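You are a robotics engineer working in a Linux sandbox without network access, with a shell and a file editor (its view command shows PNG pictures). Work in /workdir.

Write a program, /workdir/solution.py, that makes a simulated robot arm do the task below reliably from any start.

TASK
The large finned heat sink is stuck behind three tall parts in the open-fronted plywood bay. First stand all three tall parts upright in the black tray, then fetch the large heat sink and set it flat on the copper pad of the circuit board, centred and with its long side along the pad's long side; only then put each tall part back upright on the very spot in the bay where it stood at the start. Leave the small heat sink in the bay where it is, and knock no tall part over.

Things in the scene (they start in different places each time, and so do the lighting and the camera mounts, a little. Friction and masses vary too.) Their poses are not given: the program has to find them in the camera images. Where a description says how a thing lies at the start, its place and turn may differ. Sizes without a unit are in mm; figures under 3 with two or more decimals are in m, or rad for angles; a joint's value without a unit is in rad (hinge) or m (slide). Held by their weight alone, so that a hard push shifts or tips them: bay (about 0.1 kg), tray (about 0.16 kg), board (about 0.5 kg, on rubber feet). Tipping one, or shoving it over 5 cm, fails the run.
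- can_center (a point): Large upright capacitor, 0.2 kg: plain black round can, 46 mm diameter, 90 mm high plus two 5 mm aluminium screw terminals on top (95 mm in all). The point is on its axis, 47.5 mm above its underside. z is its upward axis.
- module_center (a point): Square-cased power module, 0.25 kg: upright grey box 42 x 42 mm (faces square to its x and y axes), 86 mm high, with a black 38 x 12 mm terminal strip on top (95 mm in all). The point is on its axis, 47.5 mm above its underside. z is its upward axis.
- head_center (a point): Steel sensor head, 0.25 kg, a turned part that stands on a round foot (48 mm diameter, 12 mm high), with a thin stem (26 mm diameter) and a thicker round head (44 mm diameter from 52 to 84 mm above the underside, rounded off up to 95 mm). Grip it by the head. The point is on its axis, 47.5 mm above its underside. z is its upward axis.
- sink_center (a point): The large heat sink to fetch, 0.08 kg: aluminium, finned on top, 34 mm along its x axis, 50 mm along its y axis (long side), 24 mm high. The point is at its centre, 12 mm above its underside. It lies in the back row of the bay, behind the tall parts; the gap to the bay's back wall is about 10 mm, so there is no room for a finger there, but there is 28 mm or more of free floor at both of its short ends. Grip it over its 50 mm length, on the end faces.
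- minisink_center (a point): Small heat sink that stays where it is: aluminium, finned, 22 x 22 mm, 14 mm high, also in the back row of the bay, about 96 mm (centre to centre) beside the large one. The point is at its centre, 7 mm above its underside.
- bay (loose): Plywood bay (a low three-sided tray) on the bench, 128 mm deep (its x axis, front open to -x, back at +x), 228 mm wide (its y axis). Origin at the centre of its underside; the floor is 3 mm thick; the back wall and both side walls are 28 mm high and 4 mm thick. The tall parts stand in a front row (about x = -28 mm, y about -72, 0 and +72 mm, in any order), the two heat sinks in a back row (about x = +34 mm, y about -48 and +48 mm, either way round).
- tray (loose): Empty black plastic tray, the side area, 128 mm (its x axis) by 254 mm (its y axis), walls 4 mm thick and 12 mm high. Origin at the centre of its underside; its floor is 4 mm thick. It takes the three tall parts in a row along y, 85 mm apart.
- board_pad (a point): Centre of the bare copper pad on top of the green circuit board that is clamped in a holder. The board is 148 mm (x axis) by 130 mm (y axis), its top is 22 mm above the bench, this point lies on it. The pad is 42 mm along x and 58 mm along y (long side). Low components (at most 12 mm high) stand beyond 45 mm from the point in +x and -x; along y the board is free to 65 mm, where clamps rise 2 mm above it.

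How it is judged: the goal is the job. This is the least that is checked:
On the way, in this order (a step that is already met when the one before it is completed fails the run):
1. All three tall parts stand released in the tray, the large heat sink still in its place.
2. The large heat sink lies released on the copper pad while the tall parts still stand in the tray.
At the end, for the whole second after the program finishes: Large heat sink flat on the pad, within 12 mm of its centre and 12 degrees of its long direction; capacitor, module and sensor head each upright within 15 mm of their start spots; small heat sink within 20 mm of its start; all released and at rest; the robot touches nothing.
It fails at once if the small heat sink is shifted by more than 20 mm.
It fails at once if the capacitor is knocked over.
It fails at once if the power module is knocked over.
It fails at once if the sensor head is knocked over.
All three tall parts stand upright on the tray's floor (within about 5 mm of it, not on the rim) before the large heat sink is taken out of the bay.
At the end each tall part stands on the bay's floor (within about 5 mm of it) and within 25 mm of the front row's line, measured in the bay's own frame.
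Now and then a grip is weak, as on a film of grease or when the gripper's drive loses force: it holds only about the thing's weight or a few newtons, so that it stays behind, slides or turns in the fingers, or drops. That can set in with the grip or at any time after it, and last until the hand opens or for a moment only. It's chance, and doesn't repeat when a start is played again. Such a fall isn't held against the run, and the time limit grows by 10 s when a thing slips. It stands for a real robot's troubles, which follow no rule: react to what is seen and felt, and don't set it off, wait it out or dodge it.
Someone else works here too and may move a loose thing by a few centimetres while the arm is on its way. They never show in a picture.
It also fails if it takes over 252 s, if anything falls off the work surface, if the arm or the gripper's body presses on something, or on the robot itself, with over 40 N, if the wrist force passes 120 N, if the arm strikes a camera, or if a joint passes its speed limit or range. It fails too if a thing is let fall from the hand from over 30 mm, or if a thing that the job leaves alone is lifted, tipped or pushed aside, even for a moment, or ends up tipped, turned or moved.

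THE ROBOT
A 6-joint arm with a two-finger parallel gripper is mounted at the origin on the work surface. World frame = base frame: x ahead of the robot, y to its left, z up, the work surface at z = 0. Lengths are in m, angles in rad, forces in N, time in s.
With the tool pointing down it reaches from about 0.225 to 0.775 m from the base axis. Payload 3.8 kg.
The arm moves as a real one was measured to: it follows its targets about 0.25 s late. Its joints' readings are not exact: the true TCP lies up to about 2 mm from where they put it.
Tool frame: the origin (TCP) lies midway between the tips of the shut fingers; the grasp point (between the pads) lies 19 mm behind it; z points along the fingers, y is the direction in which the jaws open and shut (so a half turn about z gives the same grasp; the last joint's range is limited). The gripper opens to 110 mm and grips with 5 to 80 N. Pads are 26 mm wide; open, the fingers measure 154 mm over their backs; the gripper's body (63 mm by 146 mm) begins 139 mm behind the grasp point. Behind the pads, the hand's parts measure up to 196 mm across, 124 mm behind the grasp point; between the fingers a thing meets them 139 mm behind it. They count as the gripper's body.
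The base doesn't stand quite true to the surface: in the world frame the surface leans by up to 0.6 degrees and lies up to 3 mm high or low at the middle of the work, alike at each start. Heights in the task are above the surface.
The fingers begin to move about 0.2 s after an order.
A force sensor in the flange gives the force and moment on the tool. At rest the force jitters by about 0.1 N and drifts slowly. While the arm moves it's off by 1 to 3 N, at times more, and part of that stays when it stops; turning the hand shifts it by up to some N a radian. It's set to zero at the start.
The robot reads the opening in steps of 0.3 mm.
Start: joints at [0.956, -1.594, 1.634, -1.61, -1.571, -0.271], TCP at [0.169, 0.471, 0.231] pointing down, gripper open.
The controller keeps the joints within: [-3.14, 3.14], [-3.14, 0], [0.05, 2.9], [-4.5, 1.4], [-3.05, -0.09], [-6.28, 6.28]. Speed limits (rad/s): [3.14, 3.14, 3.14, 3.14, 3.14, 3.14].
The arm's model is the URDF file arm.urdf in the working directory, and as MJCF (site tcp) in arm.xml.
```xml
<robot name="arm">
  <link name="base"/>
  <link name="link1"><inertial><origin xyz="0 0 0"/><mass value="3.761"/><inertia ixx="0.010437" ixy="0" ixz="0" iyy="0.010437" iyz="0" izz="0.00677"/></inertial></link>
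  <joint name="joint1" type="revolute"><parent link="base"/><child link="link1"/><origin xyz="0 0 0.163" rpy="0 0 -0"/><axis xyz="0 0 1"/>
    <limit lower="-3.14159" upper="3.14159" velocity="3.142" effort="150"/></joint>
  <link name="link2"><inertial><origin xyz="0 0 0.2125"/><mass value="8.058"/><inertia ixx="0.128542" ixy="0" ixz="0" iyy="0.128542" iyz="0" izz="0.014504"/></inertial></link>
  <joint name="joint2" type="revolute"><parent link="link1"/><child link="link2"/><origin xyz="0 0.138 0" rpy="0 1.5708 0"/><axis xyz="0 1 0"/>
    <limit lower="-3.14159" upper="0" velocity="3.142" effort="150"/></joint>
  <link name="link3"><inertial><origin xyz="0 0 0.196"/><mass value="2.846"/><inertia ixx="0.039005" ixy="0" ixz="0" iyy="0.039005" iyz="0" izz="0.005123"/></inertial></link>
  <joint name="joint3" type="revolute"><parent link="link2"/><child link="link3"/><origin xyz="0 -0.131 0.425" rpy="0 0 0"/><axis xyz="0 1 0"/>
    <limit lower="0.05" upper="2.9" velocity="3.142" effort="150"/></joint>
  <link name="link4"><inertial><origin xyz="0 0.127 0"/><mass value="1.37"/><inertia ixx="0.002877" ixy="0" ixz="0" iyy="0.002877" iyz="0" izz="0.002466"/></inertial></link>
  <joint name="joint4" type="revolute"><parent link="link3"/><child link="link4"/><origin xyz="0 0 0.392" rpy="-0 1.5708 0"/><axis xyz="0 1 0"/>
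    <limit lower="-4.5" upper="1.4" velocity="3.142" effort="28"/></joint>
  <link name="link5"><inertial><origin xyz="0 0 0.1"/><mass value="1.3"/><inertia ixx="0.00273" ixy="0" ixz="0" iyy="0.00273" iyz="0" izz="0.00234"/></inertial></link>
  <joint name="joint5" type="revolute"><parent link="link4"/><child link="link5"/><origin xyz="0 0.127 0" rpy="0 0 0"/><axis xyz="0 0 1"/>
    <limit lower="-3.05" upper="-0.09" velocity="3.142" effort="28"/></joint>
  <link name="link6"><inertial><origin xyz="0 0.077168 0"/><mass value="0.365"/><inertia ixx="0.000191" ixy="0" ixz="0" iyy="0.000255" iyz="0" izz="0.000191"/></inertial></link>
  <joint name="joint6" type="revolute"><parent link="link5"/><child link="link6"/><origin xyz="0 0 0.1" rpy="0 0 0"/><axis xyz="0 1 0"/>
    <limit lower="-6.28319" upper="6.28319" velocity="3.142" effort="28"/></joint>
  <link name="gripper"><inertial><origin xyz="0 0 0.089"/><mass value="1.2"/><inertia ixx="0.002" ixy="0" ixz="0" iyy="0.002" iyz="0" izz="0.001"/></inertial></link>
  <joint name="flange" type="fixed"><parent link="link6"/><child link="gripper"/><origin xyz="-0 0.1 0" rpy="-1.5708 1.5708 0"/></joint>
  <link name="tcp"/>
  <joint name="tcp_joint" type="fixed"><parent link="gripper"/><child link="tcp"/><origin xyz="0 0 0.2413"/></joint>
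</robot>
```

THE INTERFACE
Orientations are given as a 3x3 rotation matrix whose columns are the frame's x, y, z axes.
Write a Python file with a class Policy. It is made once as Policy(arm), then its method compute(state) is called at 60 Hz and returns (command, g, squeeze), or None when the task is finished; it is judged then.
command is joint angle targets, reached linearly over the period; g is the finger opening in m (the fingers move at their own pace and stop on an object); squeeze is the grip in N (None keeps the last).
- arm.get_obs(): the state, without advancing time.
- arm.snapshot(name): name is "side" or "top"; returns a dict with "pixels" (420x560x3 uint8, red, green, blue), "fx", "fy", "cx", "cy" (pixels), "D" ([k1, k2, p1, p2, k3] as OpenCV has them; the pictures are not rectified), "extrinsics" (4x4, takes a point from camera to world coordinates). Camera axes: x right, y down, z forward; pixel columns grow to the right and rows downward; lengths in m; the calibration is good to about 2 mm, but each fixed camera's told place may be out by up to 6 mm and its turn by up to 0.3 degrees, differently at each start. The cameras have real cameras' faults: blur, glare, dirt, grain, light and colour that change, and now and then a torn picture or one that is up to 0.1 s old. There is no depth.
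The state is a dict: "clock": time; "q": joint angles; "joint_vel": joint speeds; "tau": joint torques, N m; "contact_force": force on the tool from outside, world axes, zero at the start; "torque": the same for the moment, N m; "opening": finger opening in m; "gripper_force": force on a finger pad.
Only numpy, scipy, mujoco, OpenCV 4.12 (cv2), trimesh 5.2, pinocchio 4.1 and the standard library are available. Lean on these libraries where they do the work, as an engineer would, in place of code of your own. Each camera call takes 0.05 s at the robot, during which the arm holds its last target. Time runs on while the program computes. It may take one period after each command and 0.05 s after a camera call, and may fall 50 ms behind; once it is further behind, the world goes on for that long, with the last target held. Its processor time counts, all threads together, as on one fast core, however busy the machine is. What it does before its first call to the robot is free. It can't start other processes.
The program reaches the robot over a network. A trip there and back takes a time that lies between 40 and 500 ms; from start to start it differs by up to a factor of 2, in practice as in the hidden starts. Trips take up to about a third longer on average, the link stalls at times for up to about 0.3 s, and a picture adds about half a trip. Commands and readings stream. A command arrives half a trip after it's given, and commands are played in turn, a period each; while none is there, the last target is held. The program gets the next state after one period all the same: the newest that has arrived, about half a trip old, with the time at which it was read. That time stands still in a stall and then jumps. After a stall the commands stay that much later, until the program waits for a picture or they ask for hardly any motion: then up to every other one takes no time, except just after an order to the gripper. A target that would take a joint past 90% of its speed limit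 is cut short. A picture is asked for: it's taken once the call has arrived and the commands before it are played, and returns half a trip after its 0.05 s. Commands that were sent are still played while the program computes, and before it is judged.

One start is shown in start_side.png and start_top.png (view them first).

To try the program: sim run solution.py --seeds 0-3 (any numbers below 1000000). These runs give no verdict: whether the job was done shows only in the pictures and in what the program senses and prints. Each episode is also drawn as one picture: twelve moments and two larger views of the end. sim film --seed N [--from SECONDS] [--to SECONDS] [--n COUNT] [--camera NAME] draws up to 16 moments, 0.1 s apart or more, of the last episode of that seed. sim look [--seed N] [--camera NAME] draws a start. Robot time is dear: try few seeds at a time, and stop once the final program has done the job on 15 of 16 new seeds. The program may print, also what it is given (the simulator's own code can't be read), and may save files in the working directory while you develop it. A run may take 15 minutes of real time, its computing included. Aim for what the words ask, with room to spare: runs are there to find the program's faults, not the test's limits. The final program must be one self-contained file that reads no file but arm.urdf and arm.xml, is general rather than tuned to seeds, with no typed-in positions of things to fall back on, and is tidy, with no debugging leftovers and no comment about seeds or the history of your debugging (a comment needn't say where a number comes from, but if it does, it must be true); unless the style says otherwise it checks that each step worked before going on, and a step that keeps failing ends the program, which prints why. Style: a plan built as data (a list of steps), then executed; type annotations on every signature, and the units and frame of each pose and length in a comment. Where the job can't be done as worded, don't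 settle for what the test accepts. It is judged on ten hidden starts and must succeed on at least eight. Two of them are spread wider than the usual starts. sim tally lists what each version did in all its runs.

View /workdir/start_side.png

View /workdir/start_top.png

```bash
cd /workdir; ls -la; cat arm.xml; sim --help; sim run --help; sim look --help; nproc; python -V
```

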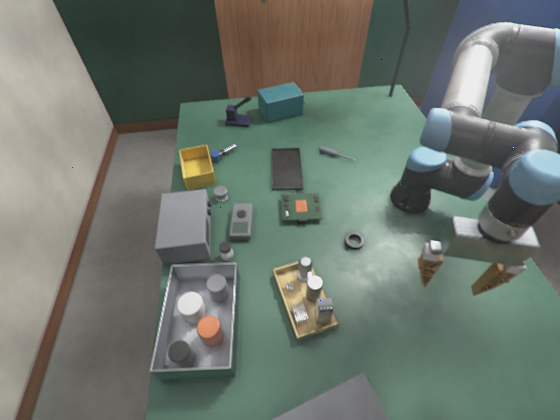

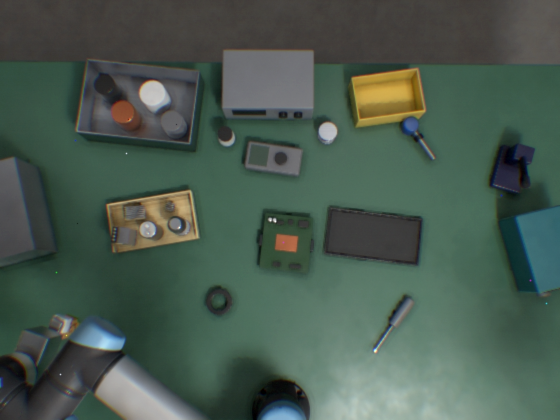

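```text
total 568
drwxr-xr-x  3 agent agent   4096 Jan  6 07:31 .
drwxr-xr-x 23 root  root    4096 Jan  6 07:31 ..
-rw-r--r--  1 agent agent   2853 Jan  1  1970 arm.urdf
-rw-r--r--  1 agent agent   1907 Jan  1  1970 arm.xml
drwxr-xr-x  2 agent agent   4096 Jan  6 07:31 pics
-rw-r--r--  1 agent agent 306691 Jan  1  1970 start_side.png
-rw-r--r--  1 agent agent 252185 Jan  1  1970 start_top.png
<mujoco model="arm">
  <compiler angle="radian" eulerseq="XYZ"/>
  <worldbody>
    <body name="link1" pos="0 0 0.163" euler="0 0 -0">
      <joint name="joint1" axis="0 0 1" range="-3.14159 3.14159" armature="2.93"/>
      <inertial pos="0 0 0" mass="3.761" fullinertia="0.010437 0.010437 0.00677 0 0 0"/>
      <body name="link2" pos="0 0.138 0" euler="0 1.5708 0">
        <joint name="joint2" axis="0 1 0" range="-3.14159 0" armature="2.94"/>
        <inertial pos="0 0 0.2125" mass="8.058" fullinertia="0.128542 0.128542 0.014504 0 0 0"/>
        <body name="link3" pos="0 -0.131 0.425" euler="0 0 0">
          <joint name="joint3" axis="0 1 0" range="0.05 2.9" armature="2.6"/>
          <inertial pos="0 0 0.196" mass="2.846" fullinertia="0.039005 0.039005 0.005123 0 0 0"/>
          <body name="link4" pos="0 0 0.392" euler="-0 1.5708 0">
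            <joint name="joint4" axis="0 1 0" range="-4.5 1.4" armature="0.307"/>
            <inertial pos="0 0.127 0" mass="1.37" fullinertia="0.002877 0.002877 0.002466 0 0 0"/>
            <body name="link5" pos="0 0.127 0" euler="0 0 0">
              <joint name="joint5" axis="0 0 1" range="-3.05 -0.09" armature="0.302"/>
              <inertial pos="0 0 0.1" mass="1.3" fullinertia="0.00273 0.00273 0.00234 0 0 0"/>
              <body name="link6" pos="0 0 0.1" euler="0 0 0">
                <joint name="joint6" axis="0 1 0" range="-6.28319 6.28319" armature="0.292"/>
                <inertial pos="0 0.077168 0" mass="0.365" fullinertia="0.000191 0.000255 0.000191 0 0 0"/>
                <body name="gripper" pos="-0 0.1 0" euler="-1.5708 1.5708 0">
                  <inertial pos="0 0 0.089" mass="1.2" diaginertia="0.002 0.002 0.001"/>
                  <site name="tcp" pos="0 0 0.2413"/>
                </body>
              </body>
            </body>
          </body>
        </body>
      </body>
    </body>
  </worldbody>
</mujoco>usage: sim [-h] {run,look,film,tally} ...

positional arguments:
  {run,look,film,tally}

options:
  -h, --help            show this help message and exit
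usage: sim run [-h] [--seeds SEEDS] [--film] program

positional arguments:
  program

options:
  -h, --help     show this help message and exit
  --seeds SEEDS
  --film
usage: sim look [-h] [--seed SEED] [--camera CAMERA]

options:
  -h, --help       show this help message and exit
  --seed SEED
  --camera CAMERA
4
Python 3.13.15
```

```bash
cd /workdir; sim film --help; for s in 1 2 3 4 5 6; do sim look --seed $s; done; ls pics; sim tally; pip list 2>/dev/null
```

```text
usage: sim film [-h] [--seed SEED] [--from START] [--to STOP] [--n N]
                [--camera CAMERA]

options:
  -h, --help       show this help message and exit
  --seed SEED
  --from START
  --to STOP
  --n N
  --camera CAMERA
picture: /workdir/pics/look_1.png
picture: /workdir/pics/look_2.png
picture: /workdir/pics/look_3.png
picture: /workdir/pics/look_4.png
picture: /workdir/pics/look_5.png
picture: /workdir/pics/look_6.png
look_1.png
look_2.png
look_3.png
look_4.png
look_5.png
look_6.png
no runs yet
```

View /workdir/pics/look_1.png

View /workdir/pics/look_2.png

```bash
cd /workdir; python -c "
import cv2,glob
for f in sorted(glob.glob('pics/*')): print(f,cv2.imread(f).shape)
import matplotlib"
```

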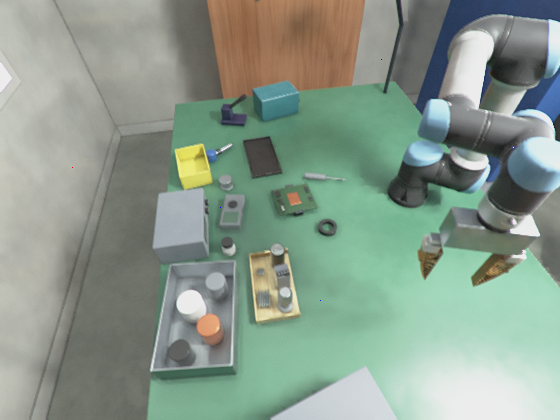

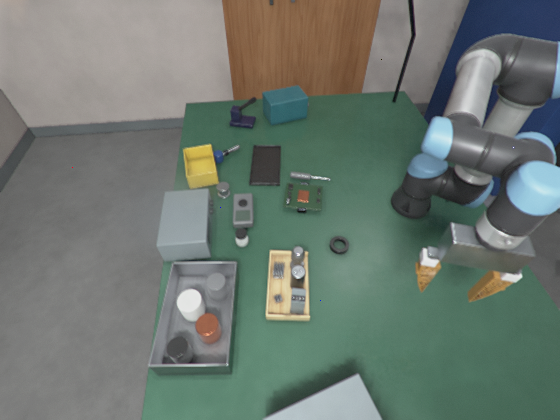

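```text
pics/look_1.png (420, 560, 3)
pics/look_2.png (420, 560, 3)
pics/look_3.png (420, 560, 3)
pics/look_4.png (420, 560, 3)
pics/look_5.png (420, 560, 3)
pics/look_6.png (420, 560, 3)
Traceback (most recent call last):
  File "<string>", line 4, in <module>
    import matplotlib
ModuleNotFoundError: No module named 'matplotlib'
```

```bash
cd /workdir; mkdir -p data dev; cat > dev/capture.py <<'E'
import numpy as np, pickle, time, os
class Policy:
    def __init__(self, arm):
        self.arm=arm; self.n=0
    def compute(self, s):
        out={'shots':[], 'state':s}
        for i in range(3):
            for c in ('top','side'):
                t0=self.arm.get_obs()['clock']
                sh=self.arm.snapshot(c); sh['name']=c
                out['shots'].append(sh)
                print(c,t0,self.arm.get_obs()['clock'])
        k=len([f for f in os.listdir('/workdir/data') if f.startswith('cap')])
        name='/workdir/data/cap_%d_%d.pkl'%(time.time()*1000,os.getpid())
        pickle.dump(out,open(name,'wb'))
        print(name)
        for sh in out['shots'][:2]:
            print({k:v for k,v in sh.items() if k!='pixels'})
        print(s)
        return None
E
time sim run dev/capture.py --seeds 0-1; ls data pics
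```

```text
seed 0: ran (3.63 s)
  peaks (forces smoothed over 0.04 s; joint_speed as a share of its limit): {'wrist_N': 0.03, 'joint_speed': 0.0}
  printed:
    top 0.0 0.2667
    side 0.2667 0.6667
    top 0.6667 1.025
    side 1.025 1.4417
    top 1.4417 1.8167
    side 1.8167 2.2083
    /workdir/data/cap_1799220770601_1284.pkl
    {'fx': 535.5583333333334, 'fy': 534.8816666666668, 'cx': 279.03333333333336, 'cy': 215.23999999999998, 'D': array([0., 0., 0., 0., 0.]), 'extrinsics': array([[-7.32662952e-03, -9.90641983e-01,  1.36289332e-01,
             3.21266026e-01],
           [-9.99970627e-01,  7.56502222e-03,  1.23130915e-03,
             1.22429178e-02],
           [-2.25081836e-03, -1.36276307e-01, -9.90668311e-01,
             1.42702929e+00],
           [ 0.00000000e+00,  0.00000000e+00,  0.00000000e+00,
             1.00000000e+00]]), 'name': 'top'}
    {'fx': 320.4075, 'fy': 320.45125, 'cx': 281.24125000000004, 'cy': 205.66750000000002, 'D': array([-0.03299,  0.0374 ,  0.00034, -0.00014, -0.01302]), 'extrinsics': array([[-0.9914355 ,  0.08933778, -0.09525965,  0.61835346],
           [ 0.12988672,  0.7505061 , -0.64797379,  0.75387452],
           [ 0.01360441, -0.65479718, -0.75568219,  0.92227375],
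           [ 0.        ,  0.        ,  0.        ,  1.        ]]), 'name': 'side'}
    {'clock': 0.0, 'q': array([ 0.955668, -1.59432 ,  1.63386 , -1.610292, -1.5708  , -0.27138 ]), 'joint_vel': array([ 0.00165472, -0.0006606 , -0.00325041, -0.00143417, -0.00285613,
           -0.00055095]), 'tau': array([ 7.89437212e-02, -2.36598601e+01, -2.45392562e+01, -2.83276977e+00,
           -7.92675626e-03,  1.37397446e-02]), 'contact_force': array([0., 0., 0.]), 'torque': array([-4.63535215e-05, -6.52208856e-04,  3.94527920e-04]), 'gripper_force': 0.0, 'opening': 0.110424}
seed 1: ran (4.03 s)
  peaks (forces smoothed over 0.04 s; joint_speed as a share of its limit): {'wrist_N': 0.03, 'joint_speed': 0.0}
  printed:
    top 0.0 0.3083
    side 0.3083 0.775
    top 0.775 1.2667
    side 1.2667 1.6917
    top 1.6917 2.175
    side 2.175 2.6
    /workdir/data/cap_1799220770136_1285.pkl
    {'fx': 535.5583333333334, 'fy': 534.8816666666668, 'cx': 279.03333333333336, 'cy': 215.23999999999998, 'D': array([0., 0., 0., 0., 0.]), 'extrinsics': array([[-0.01998644, -0.98944059,  0.14355439,  0.30372333],
           [-0.99976926,  0.02090916,  0.0049218 ,  0.02274243],
           [-0.00787143, -0.14342289, -0.98963019,  1.44809471],
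           [ 0.        ,  0.        ,  0.        ,  1.        ]]), 'name': 'top'}
    {'fx': 320.4075, 'fy': 320.45125, 'cx': 281.24125000000004, 'cy': 205.66750000000002, 'D': array([-0.03299,  0.0374 ,  0.00034, -0.00014, -0.01302]), 'extrinsics': array([[-0.9858698 ,  0.13655496, -0.09702306,  0.61789501],
           [ 0.16681337,  0.74741646, -0.64307227,  0.76815334],
           [-0.01529807, -0.65017027, -0.75963451,  0.93674092],
           [ 0.        ,  0.        ,  0.        ,  1.        ]]), 'name': 'side'}
    {'clock': 0.0, 'q': array([ 0.955704, -1.594284,  1.633812, -1.610328, -1.570788, -0.271284]), 'joint_vel': array([-0.00049304,  0.00085343, -0.00279232, -0.00027081,  0.00312044,
            0.00215904]), 'tau': array([  0.08638771, -23.70487384, -24.52226644,  -2.82767191,
             0.03000616,   0.03197548]), 'contact_force': array([0., 0., 0.]), 'torque': array([0.00755947, 0.00503936, 0.00284849]), 'gripper_force': 0.0, 'opening': 0.110424}
2 run
data:
cap_1799220770136_1285.pkl
cap_1799220770601_1284.pkl

pics:
look_1.png
look_2.png
look_3.png
look_4.png
look_5.png
look_6.png

real	0m8.231s
user	0m0.028s
sys	0m0.016s
```

```bash
cd /workdir; sed -i '/print(c,t0/d;/print({k/d;/for sh in out/d;/print(s)/d' dev/capture.py; sed -i 's/range(3)/range(2)/' dev/capture.py; sim run dev/capture.py --seeds 2-15 > dev/cap.log; python - <<'E'
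import re,os
os.rename('data/cap_1799220770601_1284.pkl','data/s0.pkl');os.rename('data/cap_1799220770136_1285.pkl','data/s1.pkl')
t=open('dev/cap.log').read()
for s,f in re.findall(r'seed (\d+):.*?(/workdir/data/\S+)',t,re.S): os.rename(f,f'data/s{s}.pkl')
E
ls data
cat > dev/rect.py <<'E'
import numpy as np, cv2, pickle
def proj(sh,P):
    T=np.linalg.inv(sh['extrinsics']); K=np.array([[sh['fx'],0,sh['cx']],[0,sh['fy'],sh['cy']],[0,0,1]])
    return cv2.projectPoints(P.reshape(-1,3).astype(float),cv2.Rodrigues(T[:3,:3])[0],T[:3,3],K,sh['D'])[0].reshape(P.shape[:-1]+(2,))
def rect(sh,x0,x1,y0,y1,z,res):
    X,Y=np.meshgrid(np.arange(x1,x0,-res),np.arange(y1,y0,-res),indexing='ij')
    uv=proj(sh,np.stack([X,Y,X*0+z],-1)).astype(np.float32)
    return cv2.remap(sh['pixels'],uv[...,0],uv[...,1],cv2.INTER_CUBIC)[...,::-1]
if __name__=='__main__':
    ims=[]
    for s in range(16):
        d=pickle.load(open(f'data/s{s}.pkl','rb'))
        im=rect(d['shots'][0],.25,.75,-.52,.55,0,.0022).copy(); cv2.putText(im,str(s),(5,20),0,.7,(255,255,255),2); ims.append(im)
    cv2.imwrite('dev/a.png',np.vstack([np.hstack(ims[i*4:i*4+4]) for i in range(4)]))
E
python dev/rect.py
```

View /workdir/dev/a.png

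```text
s0.pkl
s1.pkl
s10.pkl
s11.pkl
s12.pkl
s13.pkl
s14.pkl
s15.pkl
s2.pkl
s3.pkl
s4.pkl
s5.pkl
s6.pkl
s7.pkl
s8.pkl
s9.pkl
```

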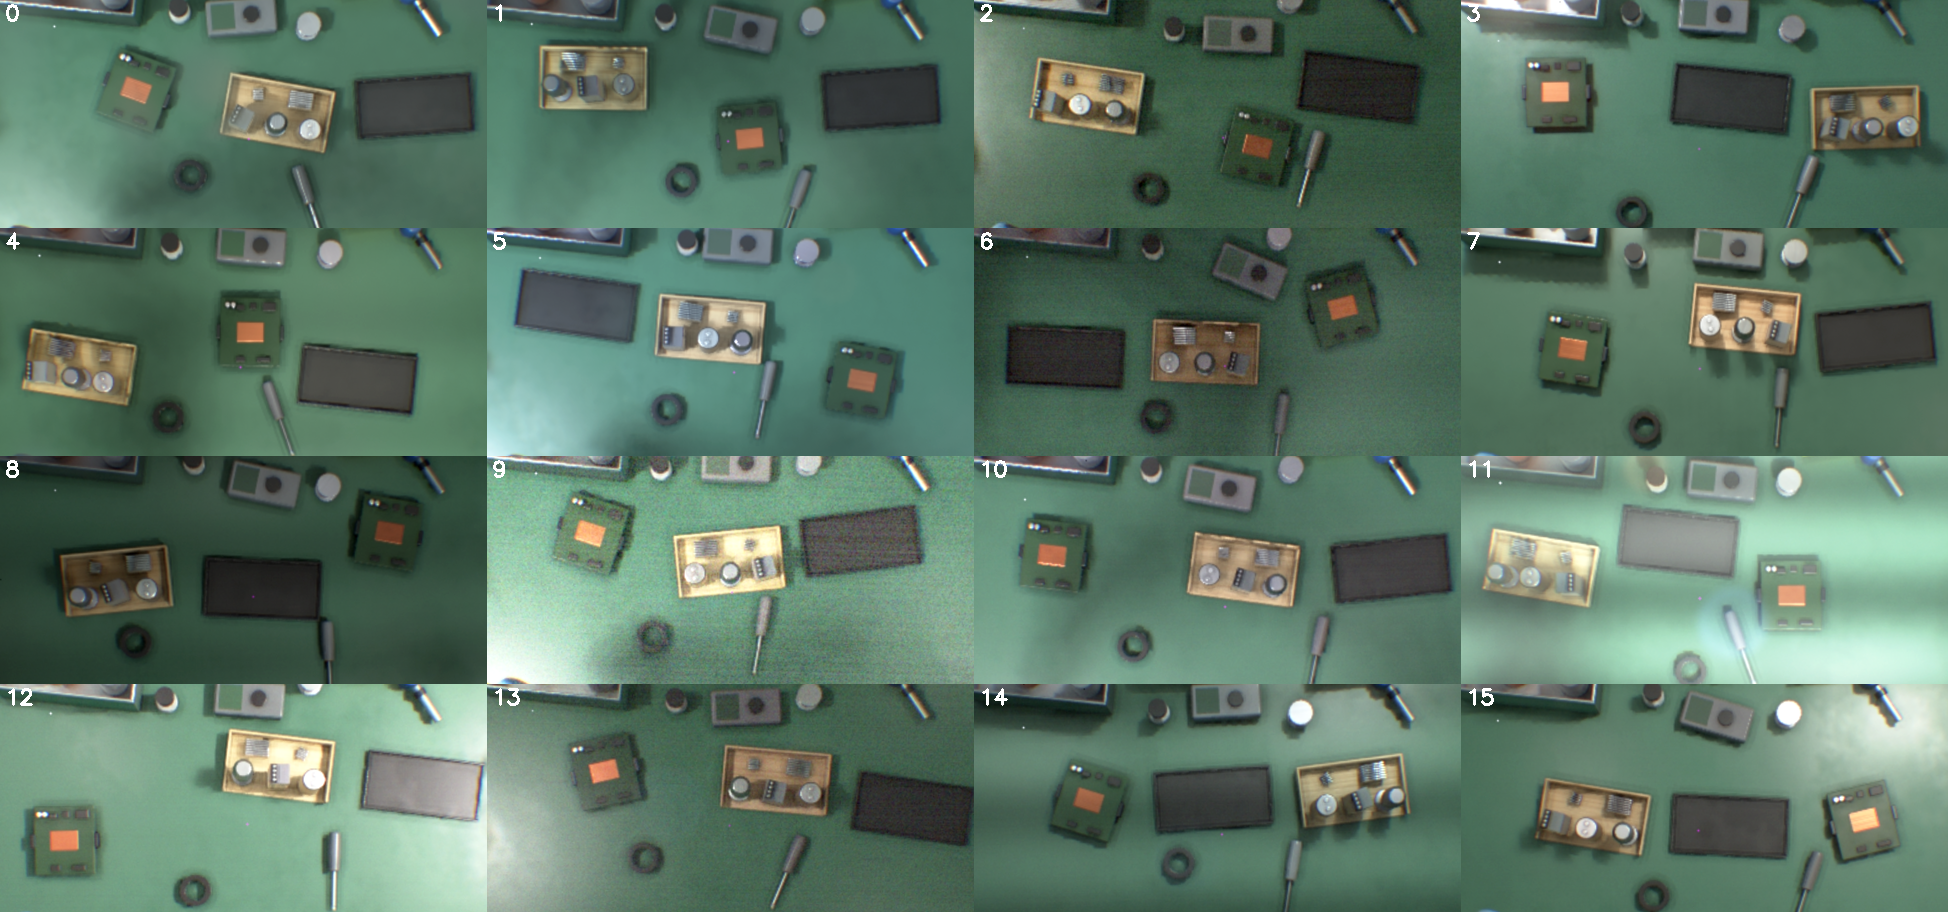

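```bash
cd /workdir; cat > dev/z.py <<'E'
import sys; sys.path.insert(0,'dev')
from rect import *
c={0:(278,112),1:(593,78),2:(1090,96),3:(1866,118),4:(80,366),5:(712,328),6:(1205,351),7:(1745,318),8:(116,580),9:(730,562),10:(1244,568),11:(1541,567),12:(278,766),13:(775,780),14:(1352,790),15:(1594,817)}
for k,nm in ((0,'top'),(1,'side')):
    ims=[]
    for s in range(16):
        d=pickle.load(open(f'data/s{s}.pkl','rb'))
        u,v=c[s]; x=.75-(v%228)*.0022; y=.55-(u%487)*.0022
        sh=d['shots'][k]; p=proj(sh,np.array([[x,y,.03]]))[0]
        im=cv2.getRectSubPix(sh['pixels'],(110,80) if k==0 else (90,90),(float(round(p[0]))+.5,float(round(p[1]))+.5))
        im=cv2.resize(im[...,::-1],None,fx=4.4,fy=4.4,interpolation=cv2.INTER_CUBIC); cv2.putText(im,str(s),(5,20),0,.7,(255,255,255),2); ims.append(im)
    cv2.imwrite(f'dev/{nm}.png',np.vstack([np.hstack(ims[i*4:i*4+4]) for i in range(4)]))
E
python dev/z.py
```

View /workdir/dev/top.png

View /workdir/dev/side.png

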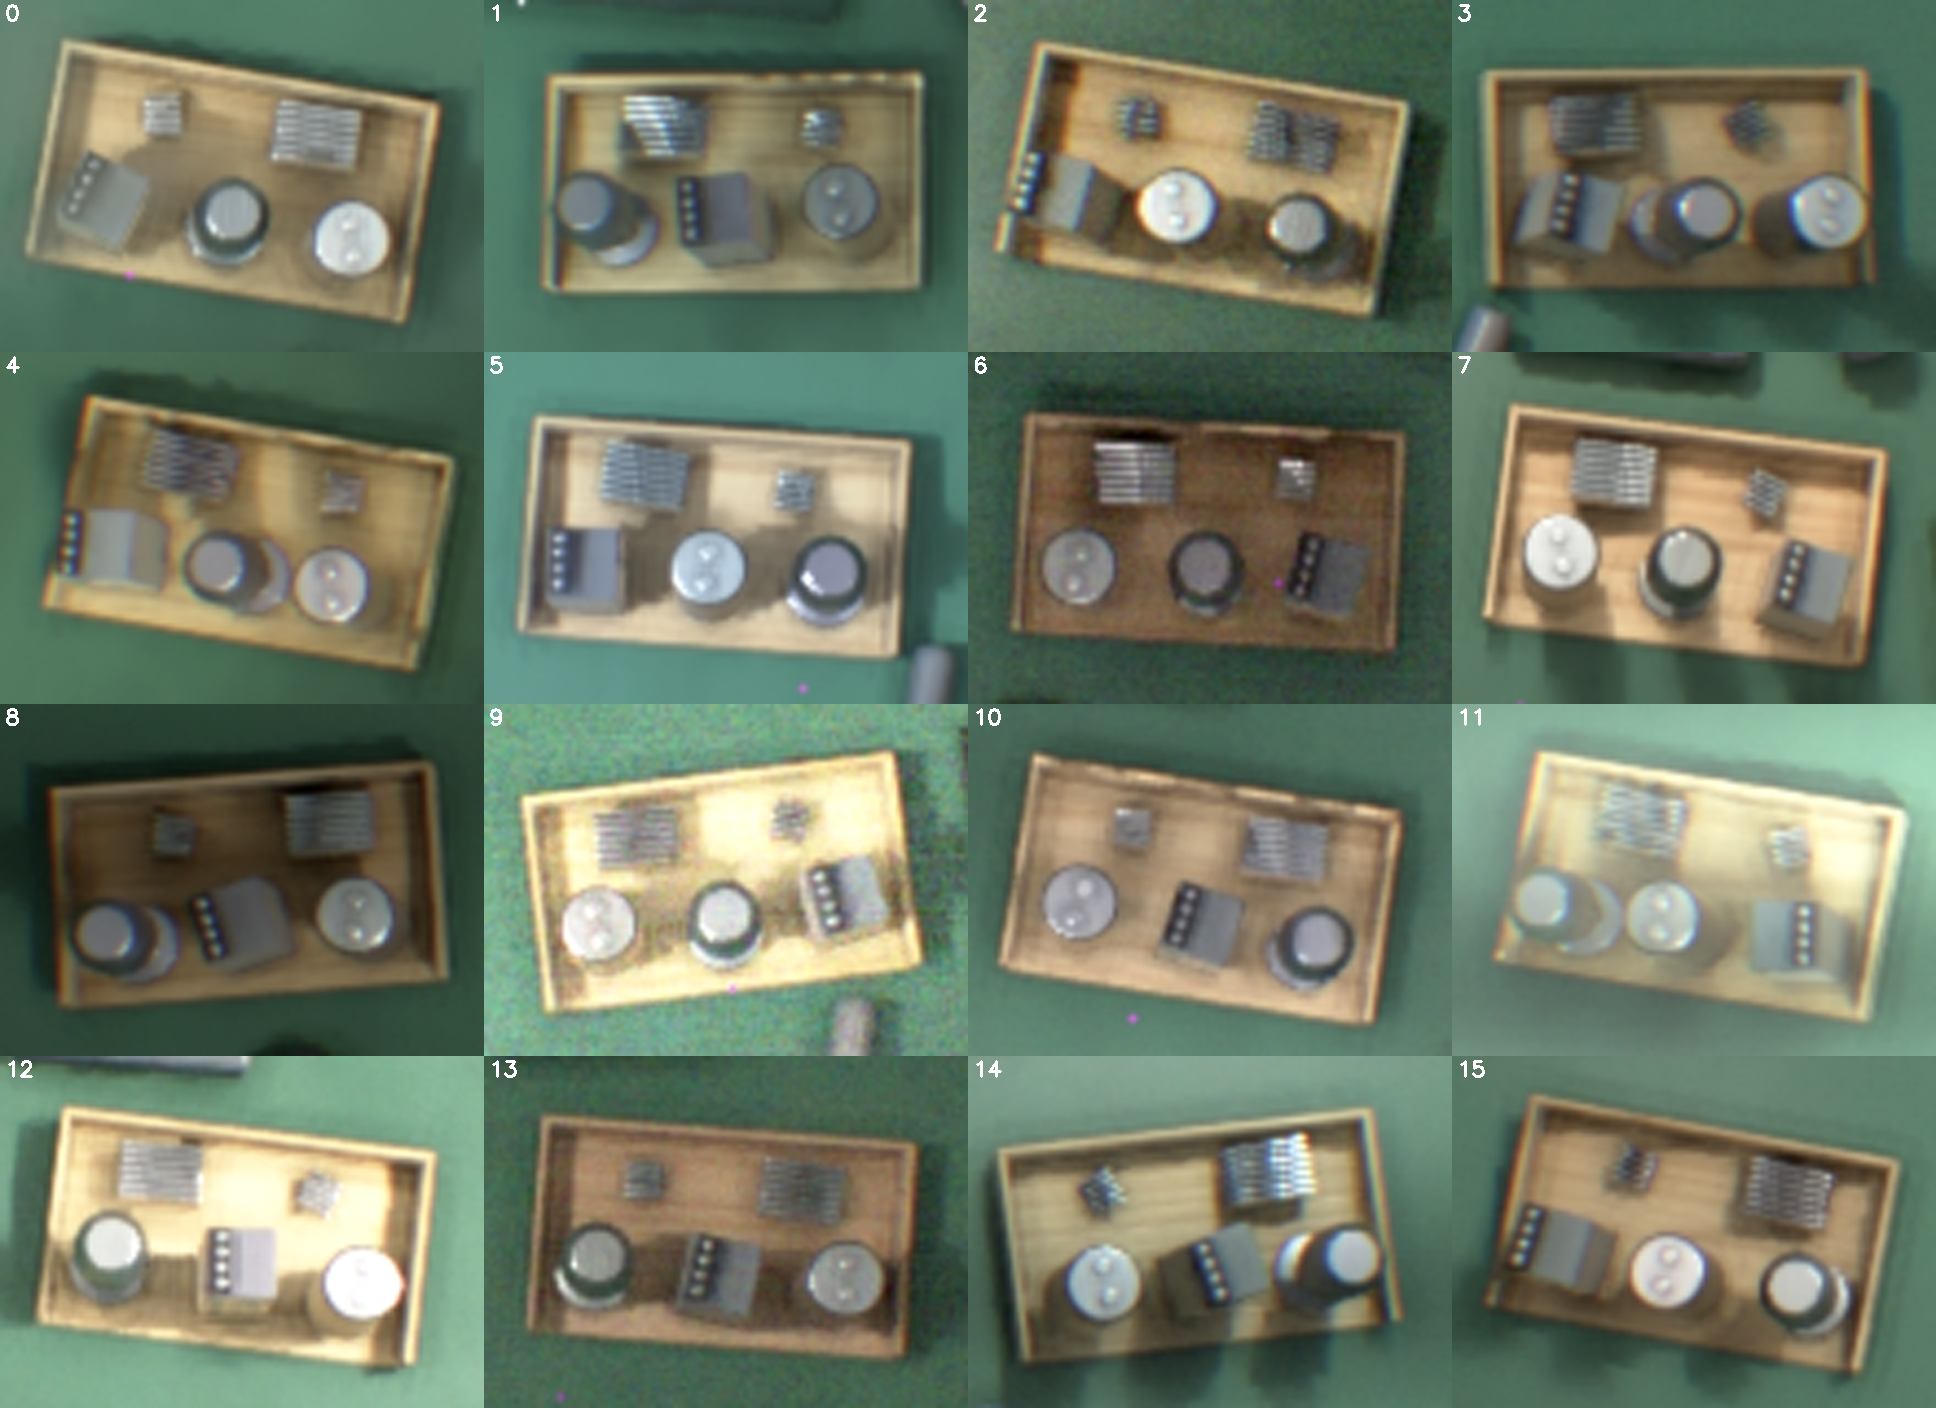

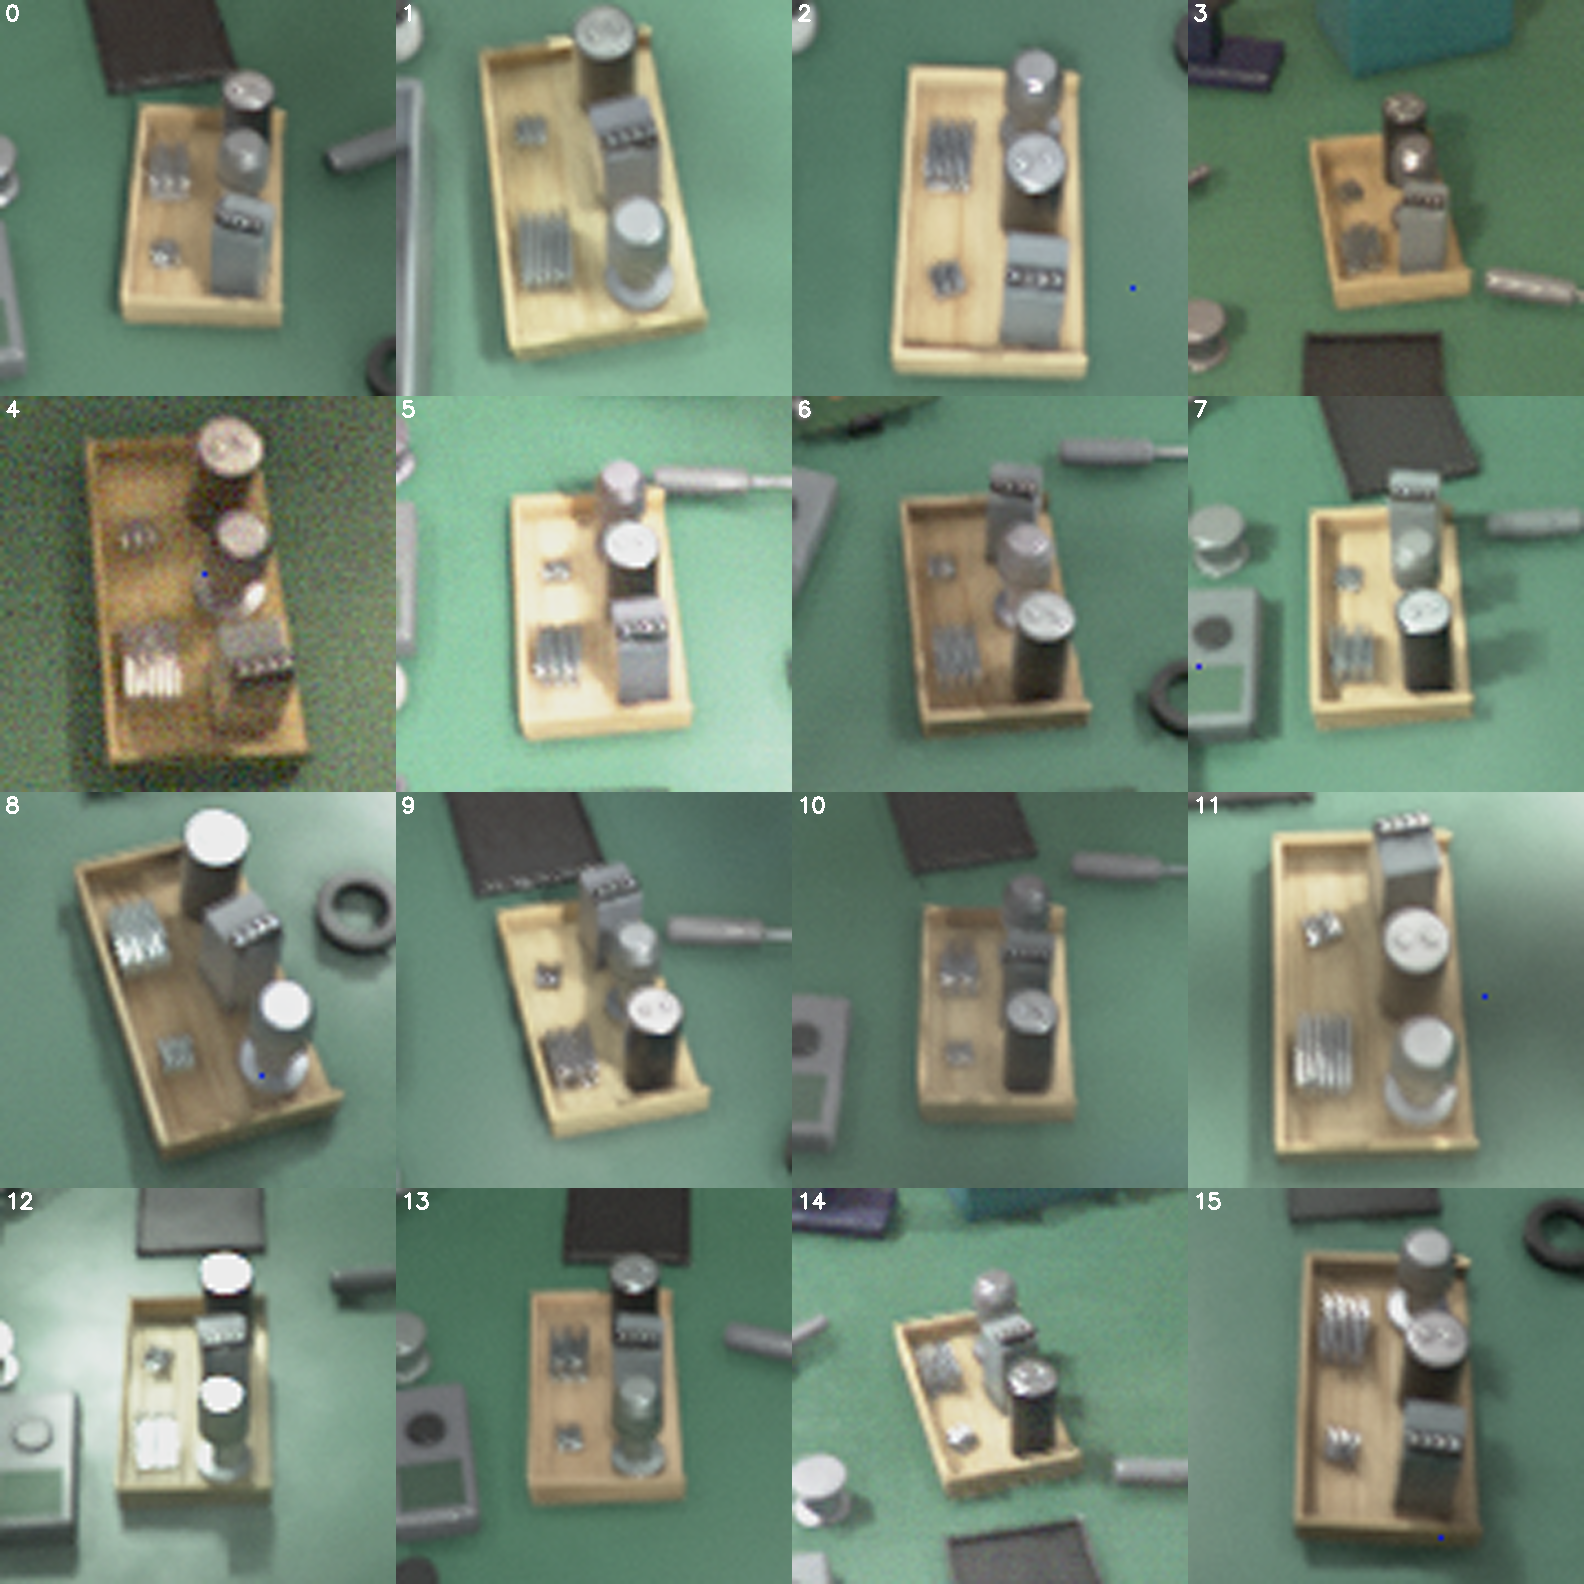

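```bash
cd /workdir; cat > dev/exp1.py <<'E'
import numpy as np, pickle, time, os, mujoco
from scipy.spatial.transform import Rotation as Ro
m=mujoco.MjModel.from_xml_path('arm.xml'); d=mujoco.MjData(m)
def fk(q):
    d.qpos[:]=q; mujoco.mj_kinematics(m,d); return d.site_xpos[0].copy(), d.site_xmat[0].reshape(3,3).copy()
def ik(p,R,q):
    q=q.copy(); J=np.zeros((6,6))
    for i in range(30):
        pp,RR=fk(q); e=np.r_[p-pp,Ro.from_matrix(R@RR.T).as_rotvec()]
        if np.abs(e).max()<1e-6: break
        mujoco.mj_comPos(m,d); mujoco.mj_jacSite(m,d,J[:3],J[3:],0); q+=np.linalg.solve(J.T@J+1e-6*np.eye(6),J.T@e)
    return q
def down(yaw,tilt=0,az=0):
    y=np.array([np.cos(yaw),np.sin(yaw),0]); z=np.array([0,0,-1.]); R=np.c_[np.cross(y,z),y,z]
    return Ro.from_rotvec(tilt*np.array([np.sin(az),-np.cos(az),0])).as_matrix()@R
class Policy:
    def __init__(self, arm):
        self.arm=arm; self.gen=self.run(); self.log=[]; self.shots=[]; self.g=.11
    def compute(self,s):
        self.s=s
        try: next(self.gen)
        except StopIteration:
            pickle.dump((self.log,self.shots),open('/workdir/data/exp1_%d.pkl'%os.getpid(),'wb')); return None
        self.log.append((s,self.q.copy(),self.g)); return self.q,self.g,20.
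    def move(self,p,R,T):
        p0,R0=fk(self.q); w=Ro.from_matrix(R@R0.T).as_rotvec(); n=int(T*60)
        for i in range(1,n+1):
            u=i/n; u=u**3*(10-15*u+6*u*u); self.q=ik(p0+u*(np.array(p)-p0),Ro.from_rotvec(u*w).as_matrix()@R0,self.q); yield
    def wait(self,T):
        for i in range(int(T*60)): yield
    def shot(self):
        yield from self.wait(.7)
        self.shots.append((self.arm.snapshot('top'),self.arm.snapshot('side'),self.arm.get_obs(),self.q.copy()))
    def run(self):
        self.q=self.s['q'].copy(); print(fk(self.q))
        yield from self.shot()
        for p,R,g,T in [((.45,.3,.2),down(np.pi/2,1.1,0),.11,2.5),((.45,.3,.2),down(np.pi/2,1.1,0),.0,1.2),((.52,0,.2),down(np.pi/2,1.1,0),.06,2),((.52,-.3,.2),down(np.pi/2,1.1,0),.06,2),((.5,-.3,.15),down(np.pi/2),.06,2),((.5,0,.15),down(np.pi),.08,2),((.5,.3,.15),down(np.pi),.08,2)]:
            self.g=g
            yield from self.move(p,R,T); yield from self.shot(); print(self.q.round(2))
E
python - <<'E'
import sys; sys.path.insert(0,'dev')
from exp1 import *
q=np.array([0.956, -1.594, 1.634, -1.61, -1.571, -0.271]);print(fk(q))
class A:
    def snapshot(s,n): pass
    def get_obs(s): pass
P=Policy(A()); P.s={'q':q}; qs=[]
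for _ in P.gen: qs.append(getattr(P,'q'))
print(np.abs(np.diff(qs,axis=0)).max(0)*60, np.min(qs,0),np.max(qs,0))
E
```

```text
(array([0.16834852, 0.47062659, 0.23082812]), array([[-3.37066943e-01, -9.41480635e-01, -3.00631797e-04],
       [-9.41480318e-01,  3.37067077e-01, -7.72752266e-04],
       [ 8.28864375e-04,  2.25696757e-05, -9.99999656e-01]]))
(array([0.16834852, 0.47062659, 0.23082812]), array([[-3.37066943e-01, -9.41480635e-01, -3.00631797e-04],
       [-9.41480318e-01,  3.37067077e-01, -7.72752266e-04],
       [ 8.28864375e-04,  2.25696757e-05, -9.99999656e-01]]))
[ 0.7  -1.53  2.47 -3.49 -2.19  0.37]
[ 0.7  -1.53  2.47 -3.49 -2.19  0.37]
[-0.67 -1.93  2.76 -3.4  -0.98 -0.34]
[-1.32 -1.63  2.41 -2.81 -0.53 -1.05]
[-0.77 -1.37  1.59 -1.8  -1.57 -0.77]
[-0.27 -1.57  1.82 -1.82 -1.57 -1.84]
[ 0.31 -1.37  1.59 -1.8  -1.57 -1.26]
[1.51631684 0.5790252  0.78711634 1.47385721 1.35124198 1.00358602] [-1.31818143 -1.95709086  1.59469506 -3.59936579 -2.18644926 -1.84211669] [ 0.956      -1.36824851  2.77168398 -1.61       -0.52977369  0.36829136]
```

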